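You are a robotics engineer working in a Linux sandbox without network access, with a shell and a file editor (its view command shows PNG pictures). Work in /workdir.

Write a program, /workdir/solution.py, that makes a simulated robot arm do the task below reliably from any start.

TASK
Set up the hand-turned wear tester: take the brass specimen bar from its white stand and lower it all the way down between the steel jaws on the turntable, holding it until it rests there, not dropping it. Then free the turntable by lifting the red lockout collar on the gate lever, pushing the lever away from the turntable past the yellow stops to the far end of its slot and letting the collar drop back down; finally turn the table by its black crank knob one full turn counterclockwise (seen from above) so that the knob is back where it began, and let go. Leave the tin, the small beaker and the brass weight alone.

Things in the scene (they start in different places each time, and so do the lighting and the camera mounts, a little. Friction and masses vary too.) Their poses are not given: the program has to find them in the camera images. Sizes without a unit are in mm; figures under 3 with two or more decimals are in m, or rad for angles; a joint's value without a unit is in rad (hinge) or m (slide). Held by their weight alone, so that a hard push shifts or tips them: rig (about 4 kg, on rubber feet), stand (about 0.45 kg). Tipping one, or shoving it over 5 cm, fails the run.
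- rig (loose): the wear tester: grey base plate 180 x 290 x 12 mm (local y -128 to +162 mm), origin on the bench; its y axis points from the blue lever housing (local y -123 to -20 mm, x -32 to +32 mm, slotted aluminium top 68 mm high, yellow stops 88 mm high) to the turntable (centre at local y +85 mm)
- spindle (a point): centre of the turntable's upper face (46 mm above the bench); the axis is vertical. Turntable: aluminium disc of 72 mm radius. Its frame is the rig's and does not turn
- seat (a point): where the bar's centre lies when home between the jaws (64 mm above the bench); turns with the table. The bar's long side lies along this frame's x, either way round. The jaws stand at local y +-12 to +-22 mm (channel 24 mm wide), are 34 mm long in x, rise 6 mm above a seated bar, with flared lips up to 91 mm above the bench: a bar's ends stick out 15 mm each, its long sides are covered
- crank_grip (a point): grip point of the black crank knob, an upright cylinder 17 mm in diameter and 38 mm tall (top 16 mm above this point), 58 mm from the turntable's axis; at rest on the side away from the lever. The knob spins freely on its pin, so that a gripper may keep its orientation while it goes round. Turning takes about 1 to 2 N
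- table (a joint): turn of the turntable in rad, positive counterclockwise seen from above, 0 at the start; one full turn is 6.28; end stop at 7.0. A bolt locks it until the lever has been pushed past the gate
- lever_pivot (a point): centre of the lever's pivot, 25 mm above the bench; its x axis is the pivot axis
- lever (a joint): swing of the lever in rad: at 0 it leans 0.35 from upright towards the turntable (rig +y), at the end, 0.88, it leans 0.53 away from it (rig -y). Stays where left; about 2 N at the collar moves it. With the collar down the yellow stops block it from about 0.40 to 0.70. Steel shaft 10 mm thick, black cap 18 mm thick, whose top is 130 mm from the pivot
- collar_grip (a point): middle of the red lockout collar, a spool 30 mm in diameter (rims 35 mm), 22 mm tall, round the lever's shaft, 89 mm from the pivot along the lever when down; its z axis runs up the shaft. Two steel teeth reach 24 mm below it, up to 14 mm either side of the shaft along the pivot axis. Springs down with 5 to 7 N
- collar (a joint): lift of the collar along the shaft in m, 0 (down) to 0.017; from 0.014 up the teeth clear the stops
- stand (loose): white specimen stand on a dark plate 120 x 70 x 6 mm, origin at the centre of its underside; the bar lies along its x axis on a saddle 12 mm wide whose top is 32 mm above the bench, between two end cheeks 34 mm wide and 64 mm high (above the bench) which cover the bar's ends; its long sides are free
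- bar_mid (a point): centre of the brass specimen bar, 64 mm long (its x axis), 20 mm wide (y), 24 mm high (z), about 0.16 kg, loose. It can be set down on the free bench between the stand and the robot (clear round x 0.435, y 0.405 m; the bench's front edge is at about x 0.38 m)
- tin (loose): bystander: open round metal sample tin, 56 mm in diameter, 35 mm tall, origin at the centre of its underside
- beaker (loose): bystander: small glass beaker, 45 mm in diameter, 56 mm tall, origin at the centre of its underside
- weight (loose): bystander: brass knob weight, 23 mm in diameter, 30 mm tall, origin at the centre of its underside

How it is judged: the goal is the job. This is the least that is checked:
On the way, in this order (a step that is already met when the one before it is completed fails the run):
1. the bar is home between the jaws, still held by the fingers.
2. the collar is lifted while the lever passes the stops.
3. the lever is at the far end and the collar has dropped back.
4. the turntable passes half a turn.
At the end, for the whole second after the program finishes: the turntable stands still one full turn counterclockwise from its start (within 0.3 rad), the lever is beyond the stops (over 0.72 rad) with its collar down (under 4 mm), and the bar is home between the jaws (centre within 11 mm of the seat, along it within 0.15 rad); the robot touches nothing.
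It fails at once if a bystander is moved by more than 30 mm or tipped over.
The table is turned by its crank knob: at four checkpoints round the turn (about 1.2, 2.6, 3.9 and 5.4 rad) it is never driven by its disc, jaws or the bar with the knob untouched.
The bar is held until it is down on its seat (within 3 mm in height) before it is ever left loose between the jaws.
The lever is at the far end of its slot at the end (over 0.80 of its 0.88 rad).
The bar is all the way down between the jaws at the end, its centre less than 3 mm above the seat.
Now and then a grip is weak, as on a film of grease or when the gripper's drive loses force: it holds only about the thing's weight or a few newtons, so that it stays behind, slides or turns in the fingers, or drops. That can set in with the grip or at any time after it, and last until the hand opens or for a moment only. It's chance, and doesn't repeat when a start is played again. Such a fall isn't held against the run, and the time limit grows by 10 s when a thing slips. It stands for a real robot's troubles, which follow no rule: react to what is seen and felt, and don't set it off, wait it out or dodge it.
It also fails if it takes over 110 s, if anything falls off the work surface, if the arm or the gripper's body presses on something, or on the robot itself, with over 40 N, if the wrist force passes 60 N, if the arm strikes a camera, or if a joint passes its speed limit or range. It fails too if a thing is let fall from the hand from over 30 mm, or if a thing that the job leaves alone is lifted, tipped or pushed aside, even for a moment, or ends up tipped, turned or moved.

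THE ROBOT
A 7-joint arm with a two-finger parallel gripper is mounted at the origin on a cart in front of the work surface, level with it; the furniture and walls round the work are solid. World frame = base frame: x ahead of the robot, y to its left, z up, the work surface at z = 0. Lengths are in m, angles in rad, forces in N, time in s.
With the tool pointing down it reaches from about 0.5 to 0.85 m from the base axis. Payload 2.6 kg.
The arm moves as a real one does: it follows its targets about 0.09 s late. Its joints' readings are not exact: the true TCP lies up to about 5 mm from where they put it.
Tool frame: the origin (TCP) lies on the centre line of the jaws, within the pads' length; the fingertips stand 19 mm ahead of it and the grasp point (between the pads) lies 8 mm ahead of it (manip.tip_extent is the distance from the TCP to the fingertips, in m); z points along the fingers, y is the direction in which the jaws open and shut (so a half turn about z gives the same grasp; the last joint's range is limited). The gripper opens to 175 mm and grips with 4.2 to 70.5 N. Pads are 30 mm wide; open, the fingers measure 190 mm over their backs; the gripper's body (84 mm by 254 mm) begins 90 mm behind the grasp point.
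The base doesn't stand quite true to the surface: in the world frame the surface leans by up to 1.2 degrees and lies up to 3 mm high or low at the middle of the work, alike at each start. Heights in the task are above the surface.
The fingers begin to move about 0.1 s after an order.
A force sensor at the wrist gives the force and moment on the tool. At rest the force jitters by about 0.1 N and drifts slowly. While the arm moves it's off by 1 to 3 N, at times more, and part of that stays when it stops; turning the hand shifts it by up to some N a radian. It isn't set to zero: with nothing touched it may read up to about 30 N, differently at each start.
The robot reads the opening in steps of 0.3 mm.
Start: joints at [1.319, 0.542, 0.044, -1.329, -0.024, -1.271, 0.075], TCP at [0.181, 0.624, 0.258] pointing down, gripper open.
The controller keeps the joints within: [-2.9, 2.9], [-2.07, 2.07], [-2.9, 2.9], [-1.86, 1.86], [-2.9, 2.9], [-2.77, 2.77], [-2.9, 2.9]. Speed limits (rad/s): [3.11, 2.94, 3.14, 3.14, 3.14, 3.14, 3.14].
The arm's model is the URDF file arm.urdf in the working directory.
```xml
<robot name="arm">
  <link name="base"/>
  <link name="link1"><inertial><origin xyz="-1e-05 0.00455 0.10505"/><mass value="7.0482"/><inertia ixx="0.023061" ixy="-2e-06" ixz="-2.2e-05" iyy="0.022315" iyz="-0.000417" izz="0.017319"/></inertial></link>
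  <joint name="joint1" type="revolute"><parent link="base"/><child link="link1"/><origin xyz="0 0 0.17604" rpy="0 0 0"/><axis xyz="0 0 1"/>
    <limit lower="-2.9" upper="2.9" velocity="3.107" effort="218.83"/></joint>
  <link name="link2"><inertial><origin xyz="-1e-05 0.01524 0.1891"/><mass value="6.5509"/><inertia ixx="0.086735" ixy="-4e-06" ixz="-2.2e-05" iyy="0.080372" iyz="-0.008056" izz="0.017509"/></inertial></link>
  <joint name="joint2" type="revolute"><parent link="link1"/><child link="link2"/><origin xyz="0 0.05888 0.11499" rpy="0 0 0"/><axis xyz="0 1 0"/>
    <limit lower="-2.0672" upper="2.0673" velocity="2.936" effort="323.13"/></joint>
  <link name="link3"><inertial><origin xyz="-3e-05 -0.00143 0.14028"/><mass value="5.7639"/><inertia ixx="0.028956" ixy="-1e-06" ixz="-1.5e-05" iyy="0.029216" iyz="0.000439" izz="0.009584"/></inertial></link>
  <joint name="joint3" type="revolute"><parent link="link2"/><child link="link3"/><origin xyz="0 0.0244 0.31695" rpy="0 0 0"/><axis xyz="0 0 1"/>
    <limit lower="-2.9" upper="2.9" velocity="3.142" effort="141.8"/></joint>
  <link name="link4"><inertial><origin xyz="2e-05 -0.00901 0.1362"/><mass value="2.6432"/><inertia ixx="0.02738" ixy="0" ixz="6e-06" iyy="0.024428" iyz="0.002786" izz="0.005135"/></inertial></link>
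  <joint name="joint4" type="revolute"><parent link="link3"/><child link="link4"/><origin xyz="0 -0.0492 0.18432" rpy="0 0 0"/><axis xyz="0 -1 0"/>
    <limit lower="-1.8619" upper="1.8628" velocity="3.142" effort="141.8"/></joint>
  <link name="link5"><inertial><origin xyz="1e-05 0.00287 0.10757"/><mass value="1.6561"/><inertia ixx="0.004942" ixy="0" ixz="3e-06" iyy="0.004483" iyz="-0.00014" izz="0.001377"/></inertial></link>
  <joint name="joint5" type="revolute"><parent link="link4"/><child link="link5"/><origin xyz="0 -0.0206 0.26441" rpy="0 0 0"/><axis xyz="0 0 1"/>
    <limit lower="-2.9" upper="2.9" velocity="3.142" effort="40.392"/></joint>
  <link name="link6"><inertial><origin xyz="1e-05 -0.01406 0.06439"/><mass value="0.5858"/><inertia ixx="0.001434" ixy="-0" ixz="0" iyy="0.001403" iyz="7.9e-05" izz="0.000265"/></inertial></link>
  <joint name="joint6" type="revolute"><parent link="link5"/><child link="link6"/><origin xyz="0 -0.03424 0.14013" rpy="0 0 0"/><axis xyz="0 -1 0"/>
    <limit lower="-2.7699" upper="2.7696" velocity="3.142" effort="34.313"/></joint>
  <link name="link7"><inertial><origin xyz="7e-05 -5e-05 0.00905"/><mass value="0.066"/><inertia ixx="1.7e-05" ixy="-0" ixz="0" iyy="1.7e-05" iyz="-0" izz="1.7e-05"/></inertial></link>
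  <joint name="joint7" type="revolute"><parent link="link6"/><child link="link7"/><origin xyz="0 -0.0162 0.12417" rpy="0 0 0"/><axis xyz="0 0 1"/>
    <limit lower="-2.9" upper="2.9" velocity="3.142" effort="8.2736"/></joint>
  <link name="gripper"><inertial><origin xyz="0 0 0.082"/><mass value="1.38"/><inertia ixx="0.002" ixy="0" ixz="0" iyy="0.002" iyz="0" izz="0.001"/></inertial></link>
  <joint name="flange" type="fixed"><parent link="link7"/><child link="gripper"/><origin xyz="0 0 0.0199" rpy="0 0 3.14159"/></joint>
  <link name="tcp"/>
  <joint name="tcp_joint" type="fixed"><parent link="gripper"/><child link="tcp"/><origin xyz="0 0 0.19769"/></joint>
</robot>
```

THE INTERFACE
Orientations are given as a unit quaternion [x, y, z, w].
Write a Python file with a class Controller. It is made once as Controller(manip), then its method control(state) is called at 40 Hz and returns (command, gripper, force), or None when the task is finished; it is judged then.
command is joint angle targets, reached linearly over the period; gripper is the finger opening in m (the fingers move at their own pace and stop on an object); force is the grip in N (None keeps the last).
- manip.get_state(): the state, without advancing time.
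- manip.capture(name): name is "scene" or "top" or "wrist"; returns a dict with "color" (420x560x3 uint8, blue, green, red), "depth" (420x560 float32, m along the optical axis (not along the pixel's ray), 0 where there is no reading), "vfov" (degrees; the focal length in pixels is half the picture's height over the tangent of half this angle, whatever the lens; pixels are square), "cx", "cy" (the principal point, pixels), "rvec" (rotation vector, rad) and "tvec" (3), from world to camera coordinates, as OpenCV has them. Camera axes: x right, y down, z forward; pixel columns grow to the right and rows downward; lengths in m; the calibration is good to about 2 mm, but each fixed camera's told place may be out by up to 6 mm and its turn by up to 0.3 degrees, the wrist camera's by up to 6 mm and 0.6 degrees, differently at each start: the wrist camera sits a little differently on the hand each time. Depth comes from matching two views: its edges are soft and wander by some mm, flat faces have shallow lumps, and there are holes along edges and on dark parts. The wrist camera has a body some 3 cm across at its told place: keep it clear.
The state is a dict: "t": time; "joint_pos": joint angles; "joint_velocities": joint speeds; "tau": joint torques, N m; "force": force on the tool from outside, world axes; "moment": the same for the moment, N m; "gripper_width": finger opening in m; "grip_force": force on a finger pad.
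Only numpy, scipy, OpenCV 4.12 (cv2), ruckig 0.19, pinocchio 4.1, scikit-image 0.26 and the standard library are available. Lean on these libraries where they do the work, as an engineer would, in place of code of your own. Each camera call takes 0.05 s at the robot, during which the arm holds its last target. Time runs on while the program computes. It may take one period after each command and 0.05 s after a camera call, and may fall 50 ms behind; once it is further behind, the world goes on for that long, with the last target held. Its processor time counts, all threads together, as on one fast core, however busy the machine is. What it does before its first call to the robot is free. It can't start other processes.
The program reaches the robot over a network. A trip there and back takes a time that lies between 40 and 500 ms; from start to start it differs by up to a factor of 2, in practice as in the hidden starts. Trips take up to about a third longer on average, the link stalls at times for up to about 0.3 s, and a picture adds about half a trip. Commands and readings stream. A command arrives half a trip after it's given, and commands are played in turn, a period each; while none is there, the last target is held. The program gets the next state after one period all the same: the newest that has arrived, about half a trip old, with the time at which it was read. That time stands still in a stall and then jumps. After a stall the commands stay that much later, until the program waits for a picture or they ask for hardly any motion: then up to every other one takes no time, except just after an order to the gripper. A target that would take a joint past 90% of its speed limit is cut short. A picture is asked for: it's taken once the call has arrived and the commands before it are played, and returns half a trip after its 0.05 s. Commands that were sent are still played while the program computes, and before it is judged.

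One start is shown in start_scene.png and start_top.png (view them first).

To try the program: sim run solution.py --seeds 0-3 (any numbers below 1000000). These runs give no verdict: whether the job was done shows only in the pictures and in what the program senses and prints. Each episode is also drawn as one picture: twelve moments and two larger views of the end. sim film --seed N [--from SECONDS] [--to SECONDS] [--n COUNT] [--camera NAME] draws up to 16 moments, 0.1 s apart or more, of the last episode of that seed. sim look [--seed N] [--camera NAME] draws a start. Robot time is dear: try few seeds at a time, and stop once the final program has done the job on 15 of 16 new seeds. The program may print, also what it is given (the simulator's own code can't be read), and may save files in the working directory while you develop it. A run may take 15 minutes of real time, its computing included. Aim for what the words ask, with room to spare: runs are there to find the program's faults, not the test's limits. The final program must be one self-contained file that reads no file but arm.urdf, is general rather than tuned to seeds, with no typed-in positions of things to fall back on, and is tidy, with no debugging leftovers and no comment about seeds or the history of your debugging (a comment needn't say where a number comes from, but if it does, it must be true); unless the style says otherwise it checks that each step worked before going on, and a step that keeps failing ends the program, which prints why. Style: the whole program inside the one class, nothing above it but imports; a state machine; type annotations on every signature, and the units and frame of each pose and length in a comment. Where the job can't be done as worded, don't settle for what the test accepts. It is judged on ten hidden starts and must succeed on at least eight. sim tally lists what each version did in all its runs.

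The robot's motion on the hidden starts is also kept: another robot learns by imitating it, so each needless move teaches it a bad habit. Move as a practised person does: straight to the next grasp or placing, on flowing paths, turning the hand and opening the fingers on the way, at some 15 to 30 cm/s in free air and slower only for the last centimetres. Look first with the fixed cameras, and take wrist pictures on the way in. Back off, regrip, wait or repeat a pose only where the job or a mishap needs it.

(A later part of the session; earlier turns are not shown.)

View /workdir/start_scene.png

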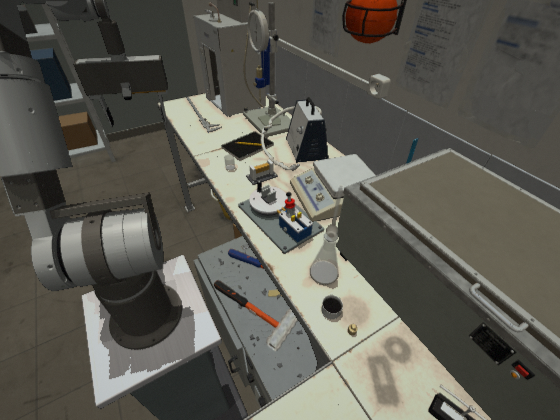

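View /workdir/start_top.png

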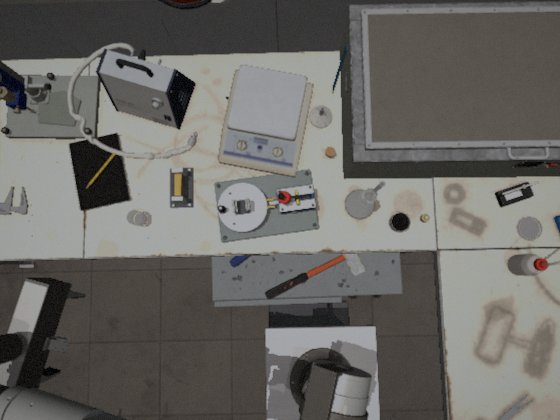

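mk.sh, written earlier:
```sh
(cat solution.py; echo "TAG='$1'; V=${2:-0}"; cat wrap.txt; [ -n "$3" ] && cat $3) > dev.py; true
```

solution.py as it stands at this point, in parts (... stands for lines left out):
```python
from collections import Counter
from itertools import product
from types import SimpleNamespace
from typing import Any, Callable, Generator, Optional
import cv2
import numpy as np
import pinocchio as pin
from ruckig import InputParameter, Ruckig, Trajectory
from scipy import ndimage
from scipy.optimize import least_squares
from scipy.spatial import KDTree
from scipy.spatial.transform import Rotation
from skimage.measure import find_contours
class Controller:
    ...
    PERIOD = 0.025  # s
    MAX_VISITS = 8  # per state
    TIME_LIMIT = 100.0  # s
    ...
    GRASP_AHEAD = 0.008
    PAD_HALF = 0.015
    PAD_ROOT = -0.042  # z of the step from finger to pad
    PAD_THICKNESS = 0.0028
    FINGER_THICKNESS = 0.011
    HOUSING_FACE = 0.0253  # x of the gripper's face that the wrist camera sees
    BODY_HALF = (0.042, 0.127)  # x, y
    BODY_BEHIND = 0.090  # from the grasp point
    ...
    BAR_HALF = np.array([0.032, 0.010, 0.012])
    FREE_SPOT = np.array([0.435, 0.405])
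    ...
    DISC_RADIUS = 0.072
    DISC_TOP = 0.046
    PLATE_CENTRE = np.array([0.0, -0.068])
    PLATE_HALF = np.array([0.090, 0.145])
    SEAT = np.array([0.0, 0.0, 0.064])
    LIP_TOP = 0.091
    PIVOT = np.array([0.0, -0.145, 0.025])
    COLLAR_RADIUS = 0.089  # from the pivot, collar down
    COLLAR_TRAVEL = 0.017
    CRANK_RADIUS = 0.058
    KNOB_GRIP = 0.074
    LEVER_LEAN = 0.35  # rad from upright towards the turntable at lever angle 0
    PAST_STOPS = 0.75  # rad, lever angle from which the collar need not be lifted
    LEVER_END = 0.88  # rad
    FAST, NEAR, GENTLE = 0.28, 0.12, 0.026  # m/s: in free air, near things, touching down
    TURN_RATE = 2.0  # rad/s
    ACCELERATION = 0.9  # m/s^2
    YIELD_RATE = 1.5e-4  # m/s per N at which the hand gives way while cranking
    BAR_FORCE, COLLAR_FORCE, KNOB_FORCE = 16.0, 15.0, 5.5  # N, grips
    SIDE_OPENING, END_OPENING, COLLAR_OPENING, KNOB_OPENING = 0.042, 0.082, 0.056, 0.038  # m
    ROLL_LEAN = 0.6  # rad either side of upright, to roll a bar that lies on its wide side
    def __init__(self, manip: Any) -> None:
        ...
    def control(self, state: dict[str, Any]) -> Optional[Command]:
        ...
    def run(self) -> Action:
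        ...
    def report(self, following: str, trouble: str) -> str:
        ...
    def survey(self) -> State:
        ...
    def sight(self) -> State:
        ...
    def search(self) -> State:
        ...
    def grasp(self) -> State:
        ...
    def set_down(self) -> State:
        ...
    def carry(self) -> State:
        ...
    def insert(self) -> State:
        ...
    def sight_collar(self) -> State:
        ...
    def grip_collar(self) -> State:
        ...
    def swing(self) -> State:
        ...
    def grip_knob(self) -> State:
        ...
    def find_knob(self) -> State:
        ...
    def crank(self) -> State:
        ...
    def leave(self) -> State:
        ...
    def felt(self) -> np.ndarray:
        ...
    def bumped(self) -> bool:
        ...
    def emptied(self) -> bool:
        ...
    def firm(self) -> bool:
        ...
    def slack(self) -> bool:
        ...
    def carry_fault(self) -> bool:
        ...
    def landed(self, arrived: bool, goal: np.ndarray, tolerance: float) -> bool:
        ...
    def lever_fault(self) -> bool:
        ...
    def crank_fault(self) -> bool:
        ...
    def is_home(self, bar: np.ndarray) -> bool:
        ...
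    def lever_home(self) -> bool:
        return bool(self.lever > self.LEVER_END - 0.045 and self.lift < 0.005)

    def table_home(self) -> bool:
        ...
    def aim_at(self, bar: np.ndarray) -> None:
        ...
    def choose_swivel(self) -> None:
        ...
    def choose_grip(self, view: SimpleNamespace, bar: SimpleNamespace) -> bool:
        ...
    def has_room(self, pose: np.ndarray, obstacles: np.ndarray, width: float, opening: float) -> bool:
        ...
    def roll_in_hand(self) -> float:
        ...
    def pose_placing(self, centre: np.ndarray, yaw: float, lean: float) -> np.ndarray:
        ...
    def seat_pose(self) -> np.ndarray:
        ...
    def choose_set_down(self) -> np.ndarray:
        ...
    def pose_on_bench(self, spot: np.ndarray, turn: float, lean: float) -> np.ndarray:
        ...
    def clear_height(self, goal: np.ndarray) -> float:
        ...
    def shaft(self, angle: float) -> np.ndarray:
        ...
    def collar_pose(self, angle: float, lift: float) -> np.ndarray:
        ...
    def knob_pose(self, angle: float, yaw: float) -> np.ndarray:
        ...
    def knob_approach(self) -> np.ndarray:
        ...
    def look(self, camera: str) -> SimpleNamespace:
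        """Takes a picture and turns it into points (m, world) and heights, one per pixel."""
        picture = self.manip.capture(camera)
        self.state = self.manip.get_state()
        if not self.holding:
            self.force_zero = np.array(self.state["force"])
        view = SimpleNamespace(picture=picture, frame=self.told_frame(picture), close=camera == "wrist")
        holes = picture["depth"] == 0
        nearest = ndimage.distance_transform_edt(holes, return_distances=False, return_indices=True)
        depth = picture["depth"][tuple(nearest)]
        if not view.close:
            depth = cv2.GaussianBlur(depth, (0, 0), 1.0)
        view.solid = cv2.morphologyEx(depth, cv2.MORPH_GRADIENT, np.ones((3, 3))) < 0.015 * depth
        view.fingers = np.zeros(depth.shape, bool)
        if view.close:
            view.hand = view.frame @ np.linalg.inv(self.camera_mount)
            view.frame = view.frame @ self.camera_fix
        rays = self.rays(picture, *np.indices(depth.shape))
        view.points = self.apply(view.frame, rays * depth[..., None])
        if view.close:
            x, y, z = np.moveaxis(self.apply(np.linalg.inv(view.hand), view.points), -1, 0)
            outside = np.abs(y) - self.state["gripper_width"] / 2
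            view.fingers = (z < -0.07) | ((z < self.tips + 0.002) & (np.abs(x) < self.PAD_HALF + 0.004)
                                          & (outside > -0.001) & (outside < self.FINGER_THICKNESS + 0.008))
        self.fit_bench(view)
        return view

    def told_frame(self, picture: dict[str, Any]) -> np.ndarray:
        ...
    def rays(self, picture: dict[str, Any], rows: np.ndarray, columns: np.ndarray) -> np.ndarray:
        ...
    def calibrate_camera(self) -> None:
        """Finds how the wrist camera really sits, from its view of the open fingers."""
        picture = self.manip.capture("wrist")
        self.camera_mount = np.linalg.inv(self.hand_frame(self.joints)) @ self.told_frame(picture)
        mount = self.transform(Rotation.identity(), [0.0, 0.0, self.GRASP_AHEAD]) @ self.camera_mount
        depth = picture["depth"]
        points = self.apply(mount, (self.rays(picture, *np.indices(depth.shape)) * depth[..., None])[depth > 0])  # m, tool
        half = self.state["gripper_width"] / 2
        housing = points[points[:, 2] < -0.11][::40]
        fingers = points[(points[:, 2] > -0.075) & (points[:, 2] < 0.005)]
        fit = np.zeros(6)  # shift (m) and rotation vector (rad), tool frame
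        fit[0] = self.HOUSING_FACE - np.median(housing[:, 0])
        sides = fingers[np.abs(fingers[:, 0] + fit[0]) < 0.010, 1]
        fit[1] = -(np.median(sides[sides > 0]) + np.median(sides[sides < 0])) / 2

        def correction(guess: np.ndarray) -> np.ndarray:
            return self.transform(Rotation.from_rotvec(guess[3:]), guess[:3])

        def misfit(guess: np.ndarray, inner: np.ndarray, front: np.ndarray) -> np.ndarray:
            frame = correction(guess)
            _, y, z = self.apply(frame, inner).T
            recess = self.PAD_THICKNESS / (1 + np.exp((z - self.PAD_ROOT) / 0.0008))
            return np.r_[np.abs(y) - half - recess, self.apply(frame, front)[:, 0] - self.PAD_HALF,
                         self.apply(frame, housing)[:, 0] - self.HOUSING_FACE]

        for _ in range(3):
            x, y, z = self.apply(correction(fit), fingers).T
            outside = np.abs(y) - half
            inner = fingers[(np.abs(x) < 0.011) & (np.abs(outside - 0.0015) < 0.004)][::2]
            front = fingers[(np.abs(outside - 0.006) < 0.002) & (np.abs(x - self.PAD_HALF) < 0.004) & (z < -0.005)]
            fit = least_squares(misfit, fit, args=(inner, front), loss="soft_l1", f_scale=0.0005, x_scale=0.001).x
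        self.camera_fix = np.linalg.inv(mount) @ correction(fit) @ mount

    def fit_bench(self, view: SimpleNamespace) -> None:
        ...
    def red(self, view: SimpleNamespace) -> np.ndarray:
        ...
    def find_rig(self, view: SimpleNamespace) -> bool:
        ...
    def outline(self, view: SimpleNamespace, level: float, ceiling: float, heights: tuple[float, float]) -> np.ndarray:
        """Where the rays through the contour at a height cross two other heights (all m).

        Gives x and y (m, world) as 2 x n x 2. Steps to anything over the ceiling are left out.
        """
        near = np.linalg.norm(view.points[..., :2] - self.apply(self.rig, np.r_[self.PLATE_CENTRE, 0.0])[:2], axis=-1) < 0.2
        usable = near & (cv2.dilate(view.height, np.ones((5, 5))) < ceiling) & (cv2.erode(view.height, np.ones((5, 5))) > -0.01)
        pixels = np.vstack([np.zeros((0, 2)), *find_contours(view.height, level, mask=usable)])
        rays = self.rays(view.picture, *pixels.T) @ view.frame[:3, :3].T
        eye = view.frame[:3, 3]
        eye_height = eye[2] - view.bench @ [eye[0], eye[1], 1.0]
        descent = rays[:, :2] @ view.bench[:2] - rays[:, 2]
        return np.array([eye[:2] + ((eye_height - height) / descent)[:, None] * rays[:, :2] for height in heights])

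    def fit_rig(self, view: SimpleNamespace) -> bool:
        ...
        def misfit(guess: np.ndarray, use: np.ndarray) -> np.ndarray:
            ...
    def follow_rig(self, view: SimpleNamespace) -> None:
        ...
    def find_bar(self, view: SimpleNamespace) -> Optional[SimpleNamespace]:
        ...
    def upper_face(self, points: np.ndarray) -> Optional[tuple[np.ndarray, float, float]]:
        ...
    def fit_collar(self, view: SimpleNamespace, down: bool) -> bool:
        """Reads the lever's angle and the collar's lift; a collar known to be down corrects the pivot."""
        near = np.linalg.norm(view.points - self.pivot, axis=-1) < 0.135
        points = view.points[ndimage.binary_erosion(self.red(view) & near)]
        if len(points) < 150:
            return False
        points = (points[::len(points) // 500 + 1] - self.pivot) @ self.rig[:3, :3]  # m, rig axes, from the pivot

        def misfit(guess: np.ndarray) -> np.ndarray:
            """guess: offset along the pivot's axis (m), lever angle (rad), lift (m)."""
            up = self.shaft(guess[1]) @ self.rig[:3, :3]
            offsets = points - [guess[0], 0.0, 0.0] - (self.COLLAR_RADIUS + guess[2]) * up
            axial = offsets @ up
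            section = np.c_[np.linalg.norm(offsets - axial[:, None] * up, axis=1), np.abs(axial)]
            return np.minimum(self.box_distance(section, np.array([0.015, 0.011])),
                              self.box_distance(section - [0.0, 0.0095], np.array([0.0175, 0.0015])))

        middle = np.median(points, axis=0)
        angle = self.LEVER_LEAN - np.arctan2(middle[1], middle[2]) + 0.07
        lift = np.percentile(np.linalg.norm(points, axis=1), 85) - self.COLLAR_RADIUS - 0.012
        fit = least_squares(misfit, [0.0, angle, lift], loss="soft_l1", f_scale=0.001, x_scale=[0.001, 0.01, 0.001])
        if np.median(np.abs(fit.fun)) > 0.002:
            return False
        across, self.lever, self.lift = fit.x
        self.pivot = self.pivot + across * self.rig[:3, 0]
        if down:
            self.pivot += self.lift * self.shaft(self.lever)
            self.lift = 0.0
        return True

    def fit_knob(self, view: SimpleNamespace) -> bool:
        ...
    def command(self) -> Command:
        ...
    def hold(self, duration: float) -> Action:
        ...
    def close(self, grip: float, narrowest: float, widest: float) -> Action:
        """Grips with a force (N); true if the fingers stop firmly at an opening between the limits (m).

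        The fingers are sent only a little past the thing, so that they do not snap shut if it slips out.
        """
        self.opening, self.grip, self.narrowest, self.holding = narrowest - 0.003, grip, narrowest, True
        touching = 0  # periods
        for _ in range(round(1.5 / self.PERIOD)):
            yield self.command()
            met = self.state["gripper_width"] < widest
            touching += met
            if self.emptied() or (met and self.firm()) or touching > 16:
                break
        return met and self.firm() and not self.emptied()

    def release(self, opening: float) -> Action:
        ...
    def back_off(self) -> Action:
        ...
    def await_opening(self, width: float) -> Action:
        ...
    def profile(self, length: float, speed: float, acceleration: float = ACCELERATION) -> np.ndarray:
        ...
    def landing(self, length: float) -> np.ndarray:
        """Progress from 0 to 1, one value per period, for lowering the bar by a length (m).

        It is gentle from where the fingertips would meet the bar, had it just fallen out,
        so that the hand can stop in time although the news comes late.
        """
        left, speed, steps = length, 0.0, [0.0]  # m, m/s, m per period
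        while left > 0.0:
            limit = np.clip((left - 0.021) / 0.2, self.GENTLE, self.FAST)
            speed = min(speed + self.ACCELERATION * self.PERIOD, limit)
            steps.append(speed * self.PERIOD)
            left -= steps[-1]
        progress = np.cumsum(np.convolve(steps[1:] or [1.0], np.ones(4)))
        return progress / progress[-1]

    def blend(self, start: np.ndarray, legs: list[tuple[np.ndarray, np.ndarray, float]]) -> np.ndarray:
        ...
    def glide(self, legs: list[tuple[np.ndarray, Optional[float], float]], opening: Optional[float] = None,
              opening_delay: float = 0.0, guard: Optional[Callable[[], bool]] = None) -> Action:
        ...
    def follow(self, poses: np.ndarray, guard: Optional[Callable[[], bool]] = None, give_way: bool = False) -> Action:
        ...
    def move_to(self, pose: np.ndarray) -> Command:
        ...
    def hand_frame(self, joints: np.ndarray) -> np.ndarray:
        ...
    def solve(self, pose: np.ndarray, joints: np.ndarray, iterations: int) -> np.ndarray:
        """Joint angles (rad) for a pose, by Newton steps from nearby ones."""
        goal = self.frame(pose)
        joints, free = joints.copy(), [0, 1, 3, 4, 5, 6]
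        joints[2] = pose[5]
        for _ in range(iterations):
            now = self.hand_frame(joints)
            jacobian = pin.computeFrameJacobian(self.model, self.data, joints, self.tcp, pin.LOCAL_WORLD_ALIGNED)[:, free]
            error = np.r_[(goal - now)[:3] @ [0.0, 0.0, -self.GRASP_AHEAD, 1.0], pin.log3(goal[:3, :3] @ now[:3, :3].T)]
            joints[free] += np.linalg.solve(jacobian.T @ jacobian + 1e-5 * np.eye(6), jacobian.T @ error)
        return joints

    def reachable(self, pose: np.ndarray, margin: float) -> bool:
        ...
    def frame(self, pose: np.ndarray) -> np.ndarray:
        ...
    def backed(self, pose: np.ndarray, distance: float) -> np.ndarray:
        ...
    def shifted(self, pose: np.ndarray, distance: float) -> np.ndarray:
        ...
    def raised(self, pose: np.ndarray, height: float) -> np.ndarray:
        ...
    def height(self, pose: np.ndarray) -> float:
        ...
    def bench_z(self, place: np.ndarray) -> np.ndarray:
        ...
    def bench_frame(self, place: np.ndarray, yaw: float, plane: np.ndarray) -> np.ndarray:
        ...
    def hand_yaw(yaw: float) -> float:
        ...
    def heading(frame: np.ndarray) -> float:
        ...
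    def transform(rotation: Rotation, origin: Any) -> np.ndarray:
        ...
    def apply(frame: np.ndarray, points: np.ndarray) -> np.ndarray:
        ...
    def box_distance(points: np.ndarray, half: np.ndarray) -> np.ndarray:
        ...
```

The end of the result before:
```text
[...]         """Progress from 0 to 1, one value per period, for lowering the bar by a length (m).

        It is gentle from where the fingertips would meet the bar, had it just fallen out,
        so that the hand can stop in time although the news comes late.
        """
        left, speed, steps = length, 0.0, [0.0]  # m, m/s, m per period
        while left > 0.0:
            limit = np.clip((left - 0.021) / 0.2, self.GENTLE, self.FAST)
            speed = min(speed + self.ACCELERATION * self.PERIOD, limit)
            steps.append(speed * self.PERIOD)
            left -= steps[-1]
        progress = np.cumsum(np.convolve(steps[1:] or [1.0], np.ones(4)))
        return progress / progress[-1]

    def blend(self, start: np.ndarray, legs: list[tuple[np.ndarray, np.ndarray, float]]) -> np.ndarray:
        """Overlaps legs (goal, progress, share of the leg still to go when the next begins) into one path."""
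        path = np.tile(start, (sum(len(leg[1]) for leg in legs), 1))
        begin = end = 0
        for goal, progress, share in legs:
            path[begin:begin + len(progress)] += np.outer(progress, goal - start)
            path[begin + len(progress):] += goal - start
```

```bash
cd /workdir; python - <<'E'
s=open('solution.py').read()
def R(a,b):
    global s
    assert s.count(a)==1,(a,s.count(a)); s=s.replace(a,b)
R('''        touching = 0  # periods
''','''        met, apart_at = False, self.state["t"]  # s, when the fingers were last seen short of the thing
''')
R('''            touching += met
            if self.emptied() or (met and self.firm()) or touching > 16:
''','''            if not met:
                apart_at = self.state["t"]
            elif self.firm() or self.emptied() or self.state["t"] > apart_at + 0.6:
''')
R('''        if down:
''','''        if down or self.lift < 0.004:
''')
R("a collar known to be down corrects the pivot","a collar known or seen to be down corrects the pivot")
R("and self.lift < 0.005)","and self.lift < 0.004)")
R('''        points = self.apply(mount, (self.rays(picture, *np.indices(depth.shape)) * depth[..., None])[depth > 0])  # m, tool
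''','''        rays = self.rays(picture, *np.indices(depth.shape))
        points = self.apply(mount, (rays * depth[..., None])[depth > 0])  # m, tool
''')
R('''        near = np.linalg.norm(view.points[..., :2] - self.apply(self.rig, np.r_[self.PLATE_CENTRE, 0.0])[:2], axis=-1) < 0.2
        usable = near & (cv2.dilate(view.height, np.ones((5, 5))) < ceiling) & (cv2.erode(view.height, np.ones((5, 5))) > -0.01)
''','''        middle = self.apply(self.rig, np.r_[self.PLATE_CENTRE, 0.0])  # m, world
        near = np.linalg.norm(view.points[..., :2] - middle[:2], axis=-1) < 0.2
        window = np.ones((5, 5))
        usable = near & (cv2.dilate(view.height, window) < ceiling) & (cv2.erode(view.height, window) > -0.01)
''')
R("length, 0.0, [0.0]  #","length, 0.0, []  #")
R("steps[1:] or [1.0]","steps")
R('''            error = np.r_[(goal - now)[:3] @ [0.0, 0.0, -self.GRASP_AHEAD, 1.0], pin.log3(goal[:3, :3] @ now[:3, :3].T)]
''','''            gap = (goal - now)[:3] @ [0.0, 0.0, -self.GRASP_AHEAD, 1.0]  # m, world, at the TCP
            error = np.r_[gap, pin.log3(goal[:3, :3] @ now[:3, :3].T)]
''')
R('''            jacobian = pin.computeFrameJacobian(self.model, self.data, joints, self.tcp, pin.LOCAL_WORLD_ALIGNED)[:, free]
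''','''            jacobian = pin.computeFrameJacobian(
                self.model, self.data, joints, self.tcp, pin.LOCAL_WORLD_ALIGNED)[:, free]
''')
open('solution.py','w').write(s)
E
awk 'length>120{print FILENAME": "FNR": "length}' solution.py; sim run solution.py --seeds 100-103
```

```text
seed 100: ran (27.77 s, 0.41 s of it while the program computed)
  peaks (forces smoothed over 0.04 s; joint_speed as a share of its limit): {'wrist_N': 13.13, 'joint_speed': 0.62}
  printed:
    bar seated, lever at 0.88 rad, table at 6.29 rad
    done at 26.3 s
seed 101: ran (28.93 s, 0.44 s of it while the program computed)
  peaks (forces smoothed over 0.04 s; joint_speed as a share of its limit): {'wrist_N': 13.82, 'joint_speed': 0.62}
  printed:
    bar seated, lever at 0.88 rad, table at 6.30 rad
    done at 27.4 s
seed 102: ran (28.23 s, 0.42 s of it while the program computed)
  peaks (forces smoothed over 0.04 s; joint_speed as a share of its limit): {'wrist_N': 13.33, 'joint_speed': 0.62}
  printed:
    bar seated, lever at 0.88 rad, table at 6.29 rad
    done at 26.8 s
seed 103: ran (29.32 s, 0.35 s of it while the program computed)
  peaks (forces smoothed over 0.04 s; joint_speed as a share of its limit): {'wrist_N': 16.59, 'joint_speed': 0.62}
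  printed:
    bar seated, lever at 0.87 rad, table at 6.30 rad
    done at 27.8 s
seed 100 drawn, picture: /workdir/pics/film_24_100.png
seed 101 drawn, picture: /workdir/pics/film_24_101.png
seed 102 drawn, picture: /workdir/pics/film_24_102.png
seed 103 drawn, picture: /workdir/pics/film_24_103.png
4 run
```

```bash
cd /workdir; sim run solution.py --seeds 104-109
```

```text
seed 104: ran (28.64 s, 0.41 s of it while the program computed)
  peaks (forces smoothed over 0.04 s; joint_speed as a share of its limit): {'wrist_N': 11.49, 'joint_speed': 0.62}
  printed:
    bar seated, lever at 0.89 rad, table at 6.30 rad
    done at 27.2 s
seed 105: ran (29.57 s, 0.37 s of it while the program computed)
  peaks (forces smoothed over 0.04 s; joint_speed as a share of its limit): {'wrist_N': 10.32, 'joint_speed': 0.62}
  printed:
    bar seated, lever at 0.88 rad, table at 6.30 rad
    done at 28.1 s
seed 106: ran (28.02 s, 0.38 s of it while the program computed)
  peaks (forces smoothed over 0.04 s; joint_speed as a share of its limit): {'wrist_N': 11.1, 'joint_speed': 0.62}
  printed:
    bar seated, lever at 0.88 rad, table at 6.30 rad
    done at 26.6 s
seed 107: ran (33.65 s, 0.48 s of it while the program computed)
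  peaks (forces smoothed over 0.04 s; joint_speed as a share of its limit): {'wrist_N': 11.76, 'joint_speed': 0.62}
  printed:
    5.8 s: the bar slipped out on the way to the bench -> search
    bar seated, lever at 0.87 rad, table at 6.30 rad
    done at 32.1 s
seed 108: ran (29.05 s, 0.4 s of it while the program computed)
  peaks (forces smoothed over 0.04 s; joint_speed as a share of its limit): {'wrist_N': 11.75, 'joint_speed': 0.62}
  printed:
    bar seated, lever at 0.88 rad, table at 6.31 rad
    done at 27.6 s
seed 109: ran (28.92 s, 0.34 s of it while the program computed)
  peaks (forces smoothed over 0.04 s; joint_speed as a share of its limit): {'wrist_N': 13.25, 'joint_speed': 0.62}
  printed:
    bar seated, lever at 0.87 rad, table at 6.29 rad
    done at 27.4 s
seed 104 drawn, picture: /workdir/pics/film_30_104.png
seed 105 drawn, picture: /workdir/pics/film_30_105.png
seed 106 drawn, picture: /workdir/pics/film_30_106.png
seed 107 drawn, picture: /workdir/pics/film_30_107.png
seed 108 drawn, picture: /workdir/pics/film_30_108.png
seed 109 drawn, picture: /workdir/pics/film_30_109.png
6 run
```

```bash
cd /workdir; sim run solution.py --seeds 110-115; python - <<'E'
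import cv2,glob,numpy as np
ims=[]
for s in range(100,116):
    im=cv2.imread(sorted(glob.glob('pics/film_*_%d.png'%s))[-1]); a=cv2.resize(im[675+110:675+290,600+110:600+500],None,fx=1.2,fy=1.2); w=cv2.resize(im[675+190:675+370,130:520],None,fx=1.2,fy=1.2)
    c=np.vstack([a,w[:150]]) ; cv2.putText(c,str(s),(3,18),0,.6,(0,0,255),2); ims.append(c)
cv2.imwrite('a.png',np.vstack([np.hstack(ims[i:i+4]) for i in range(0,16,4)]))
E
sim tally
```

View /workdir/a.png

```text
seed 110: ran (29.73 s, 0.41 s of it while the program computed)
  peaks (forces smoothed over 0.04 s; joint_speed as a share of its limit): {'wrist_N': 14.48, 'joint_speed': 0.62}
  printed:
    bar seated, lever at 0.88 rad, table at 6.31 rad
    done at 28.0 s
seed 111: ran (28.47 s, 0.41 s of it while the program computed)
  peaks (forces smoothed over 0.04 s; joint_speed as a share of its limit): {'wrist_N': 9.77, 'joint_speed': 0.62}
  printed:
    bar seated, lever at 0.87 rad, table at 6.29 rad
    done at 27.0 s
seed 112: ran (34.37 s, 0.41 s of it while the program computed)
  peaks (forces smoothed over 0.04 s; joint_speed as a share of its limit): {'wrist_N': 14.14, 'joint_speed': 0.62}
  printed:
    5.7 s: the bar slipped out on the way to the bench -> search
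    bar seated, lever at 0.88 rad, table at 6.30 rad
    done at 32.9 s
seed 113: ran (29.17 s, 0.48 s of it while the program computed)
  peaks (forces smoothed over 0.04 s; joint_speed as a share of its limit): {'wrist_N': 12.41, 'joint_speed': 0.62}
  printed:
    bar seated, lever at 0.87 rad, table at 6.30 rad
    done at 27.7 s
seed 114: ran (27.42 s, 0.47 s of it while the program computed)
  peaks (forces smoothed over 0.04 s; joint_speed as a share of its limit): {'wrist_N': 29.79, 'joint_speed': 0.62}
  printed:
    bar seated, lever at 0.87 rad, table at 6.29 rad
    done at 26.0 s
seed 115: ran (28.95 s, 0.47 s of it while the program computed)
  peaks (forces smoothed over 0.04 s; joint_speed as a share of its limit): {'wrist_N': 9.31, 'joint_speed': 0.62}
  printed:
    bar seated, lever at 0.86 rad, table at 6.29 rad
    done at 27.4 s
seed 110 drawn, picture: /workdir/pics/film_36_110.png
seed 111 drawn, picture: /workdir/pics/film_36_111.png
seed 112 drawn, picture: /workdir/pics/film_36_112.png
seed 113 drawn, picture: /workdir/pics/film_36_113.png
seed 114 drawn, picture: /workdir/pics/film_36_114.png
seed 115 drawn, picture: /workdir/pics/film_36_115.png
6 run
version 1, cap.py: 6 runs, on seeds 0-5; peak wrist force 0 N, highest fall 0 mm, largest shift of a thing to be left alone 0 mm
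version 2, ex.py: 2 runs, on seeds 0-1; peak wrist force 1 N, highest fall 0 mm, largest shift of a thing to be left alone 0 mm
version 3, dev.py: 2 runs, on seeds 0-1; peak wrist force 16 N, highest fall 0 mm, largest shift of a thing to be left alone 0 mm
version 4, dev.py: 4 runs, on seeds 2-5; peak wrist force 18 N, highest fall 0 mm, largest shift of a thing to be left alone 0 mm
version 5, dev_i1.py: 1 runs, on seeds 6; peak wrist force 52 N, highest fall 20 mm, largest shift of a thing to be left alone 0 mm
version 6, dev_i2.py: 1 runs, on seeds 7; peak wrist force 20 N, highest fall 36 mm, largest shift of a thing to be left alone 0 mm
version 7, dev_i3.py: 1 runs, on seeds 8; peak wrist force 10 N, highest fall 49 mm, largest shift of a thing to be left alone 0 mm
version 8, dev_j1.py: 1 runs, on seeds 8; peak wrist force 24 N, highest fall 44 mm, largest shift of a thing to be left alone 0 mm
version 9, dev_j2.py: 1 runs, on seeds 9; peak wrist force 19 N, highest fall 76 mm, largest shift of a thing to be left alone 1 mm
version 10, dev_j3.py: 1 runs, on seeds 10; peak wrist force 10 N, highest fall 8 mm, largest shift of a thing to be left alone 0 mm
version 11, solution.py as it stands: 16 runs, on seeds 100-115; peak wrist force 30 N, highest fall 0 mm, largest shift of a thing to be left alone 0 mm
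```

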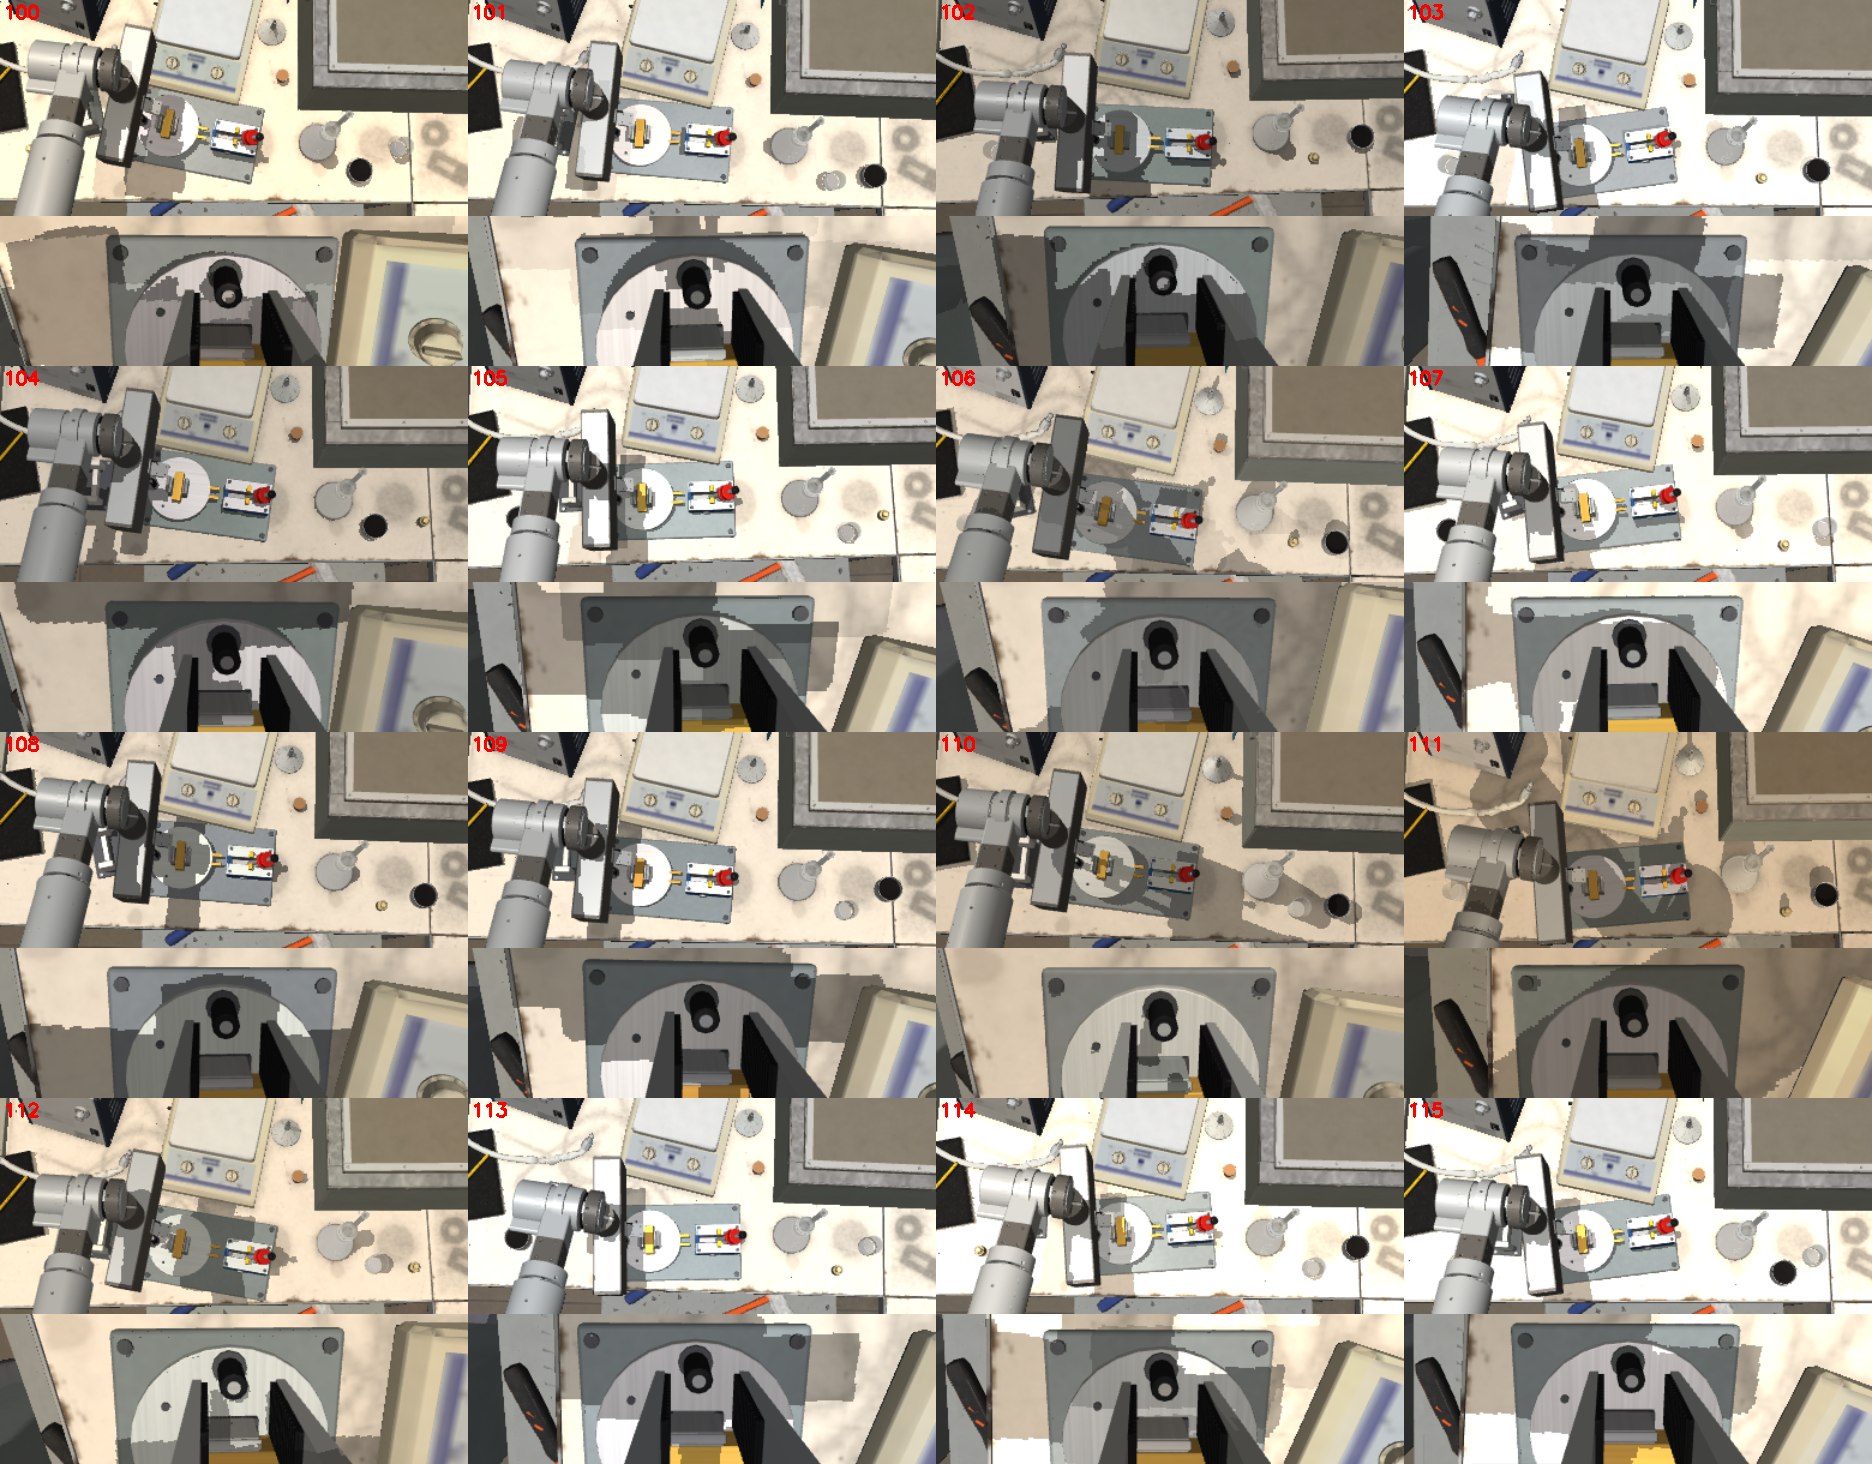

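```bash
cd /workdir; sim film --seed 114 --from 3.5 --to 19 --n 16 --camera wrist; mkdir -p scratch; mv cap.py ex.py dev*.py he.py rf.py off.py pk.py pl.py rp.py u.py v.py wp.py *.txt mk.sh a.png b.png d scratch/; rm -rf __pycache__; ls -t pics | head -1; cp pics/$(ls -t pics | head -1) scratch/last.png; python - <<'E'
import ast
t=ast.parse(open('solution.py').read())
print([type(n).__name__ for n in t.body if not isinstance(n,(ast.Import,ast.ImportFrom))],[f.name for f in ast.walk(t) if isinstance(f,ast.FunctionDef) and (f.returns is None or any(a.annotation is None and a.arg!='self' for a in f.args.args))])
E
```

View /workdir/scratch/last.png

```text
picture: /workdir/pics/part_0_114.png
part_0_114.png
['ClassDef'] []
```

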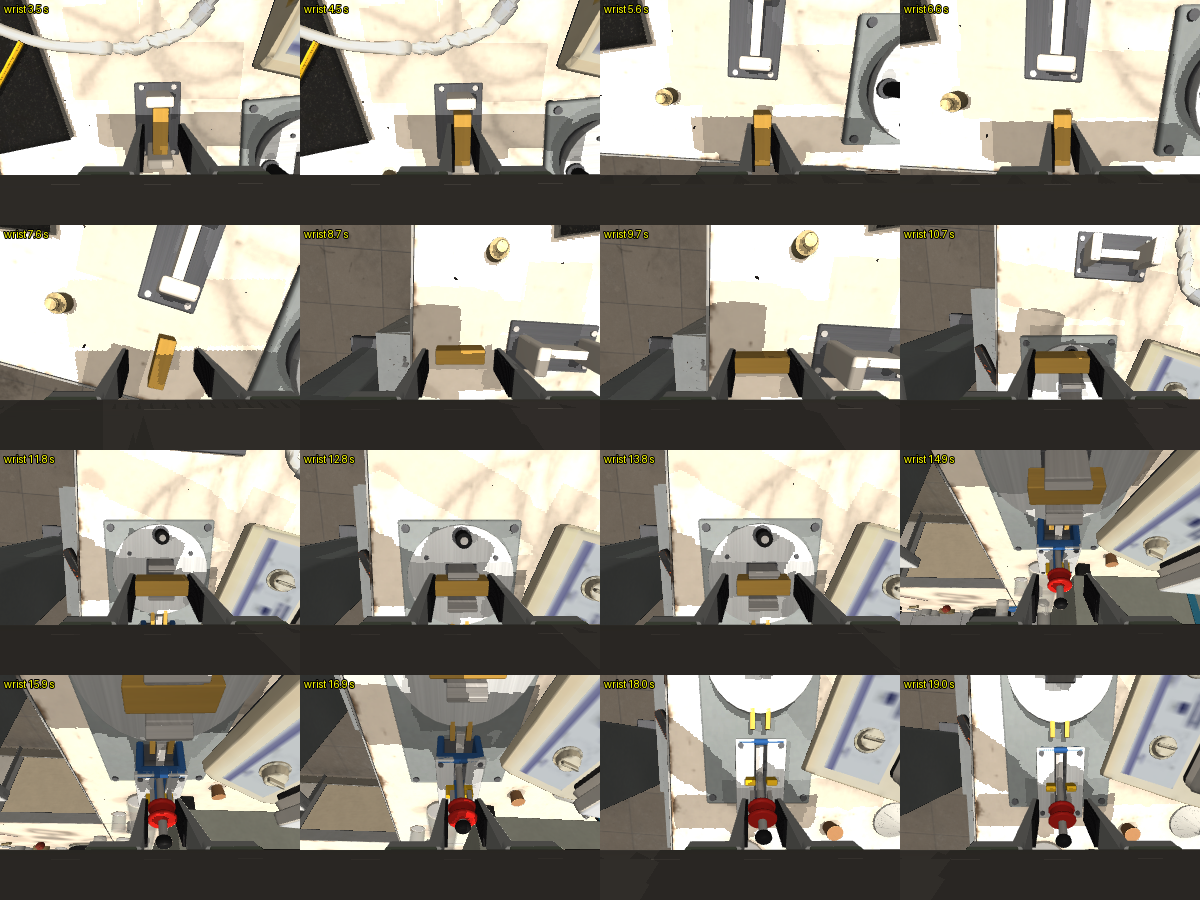

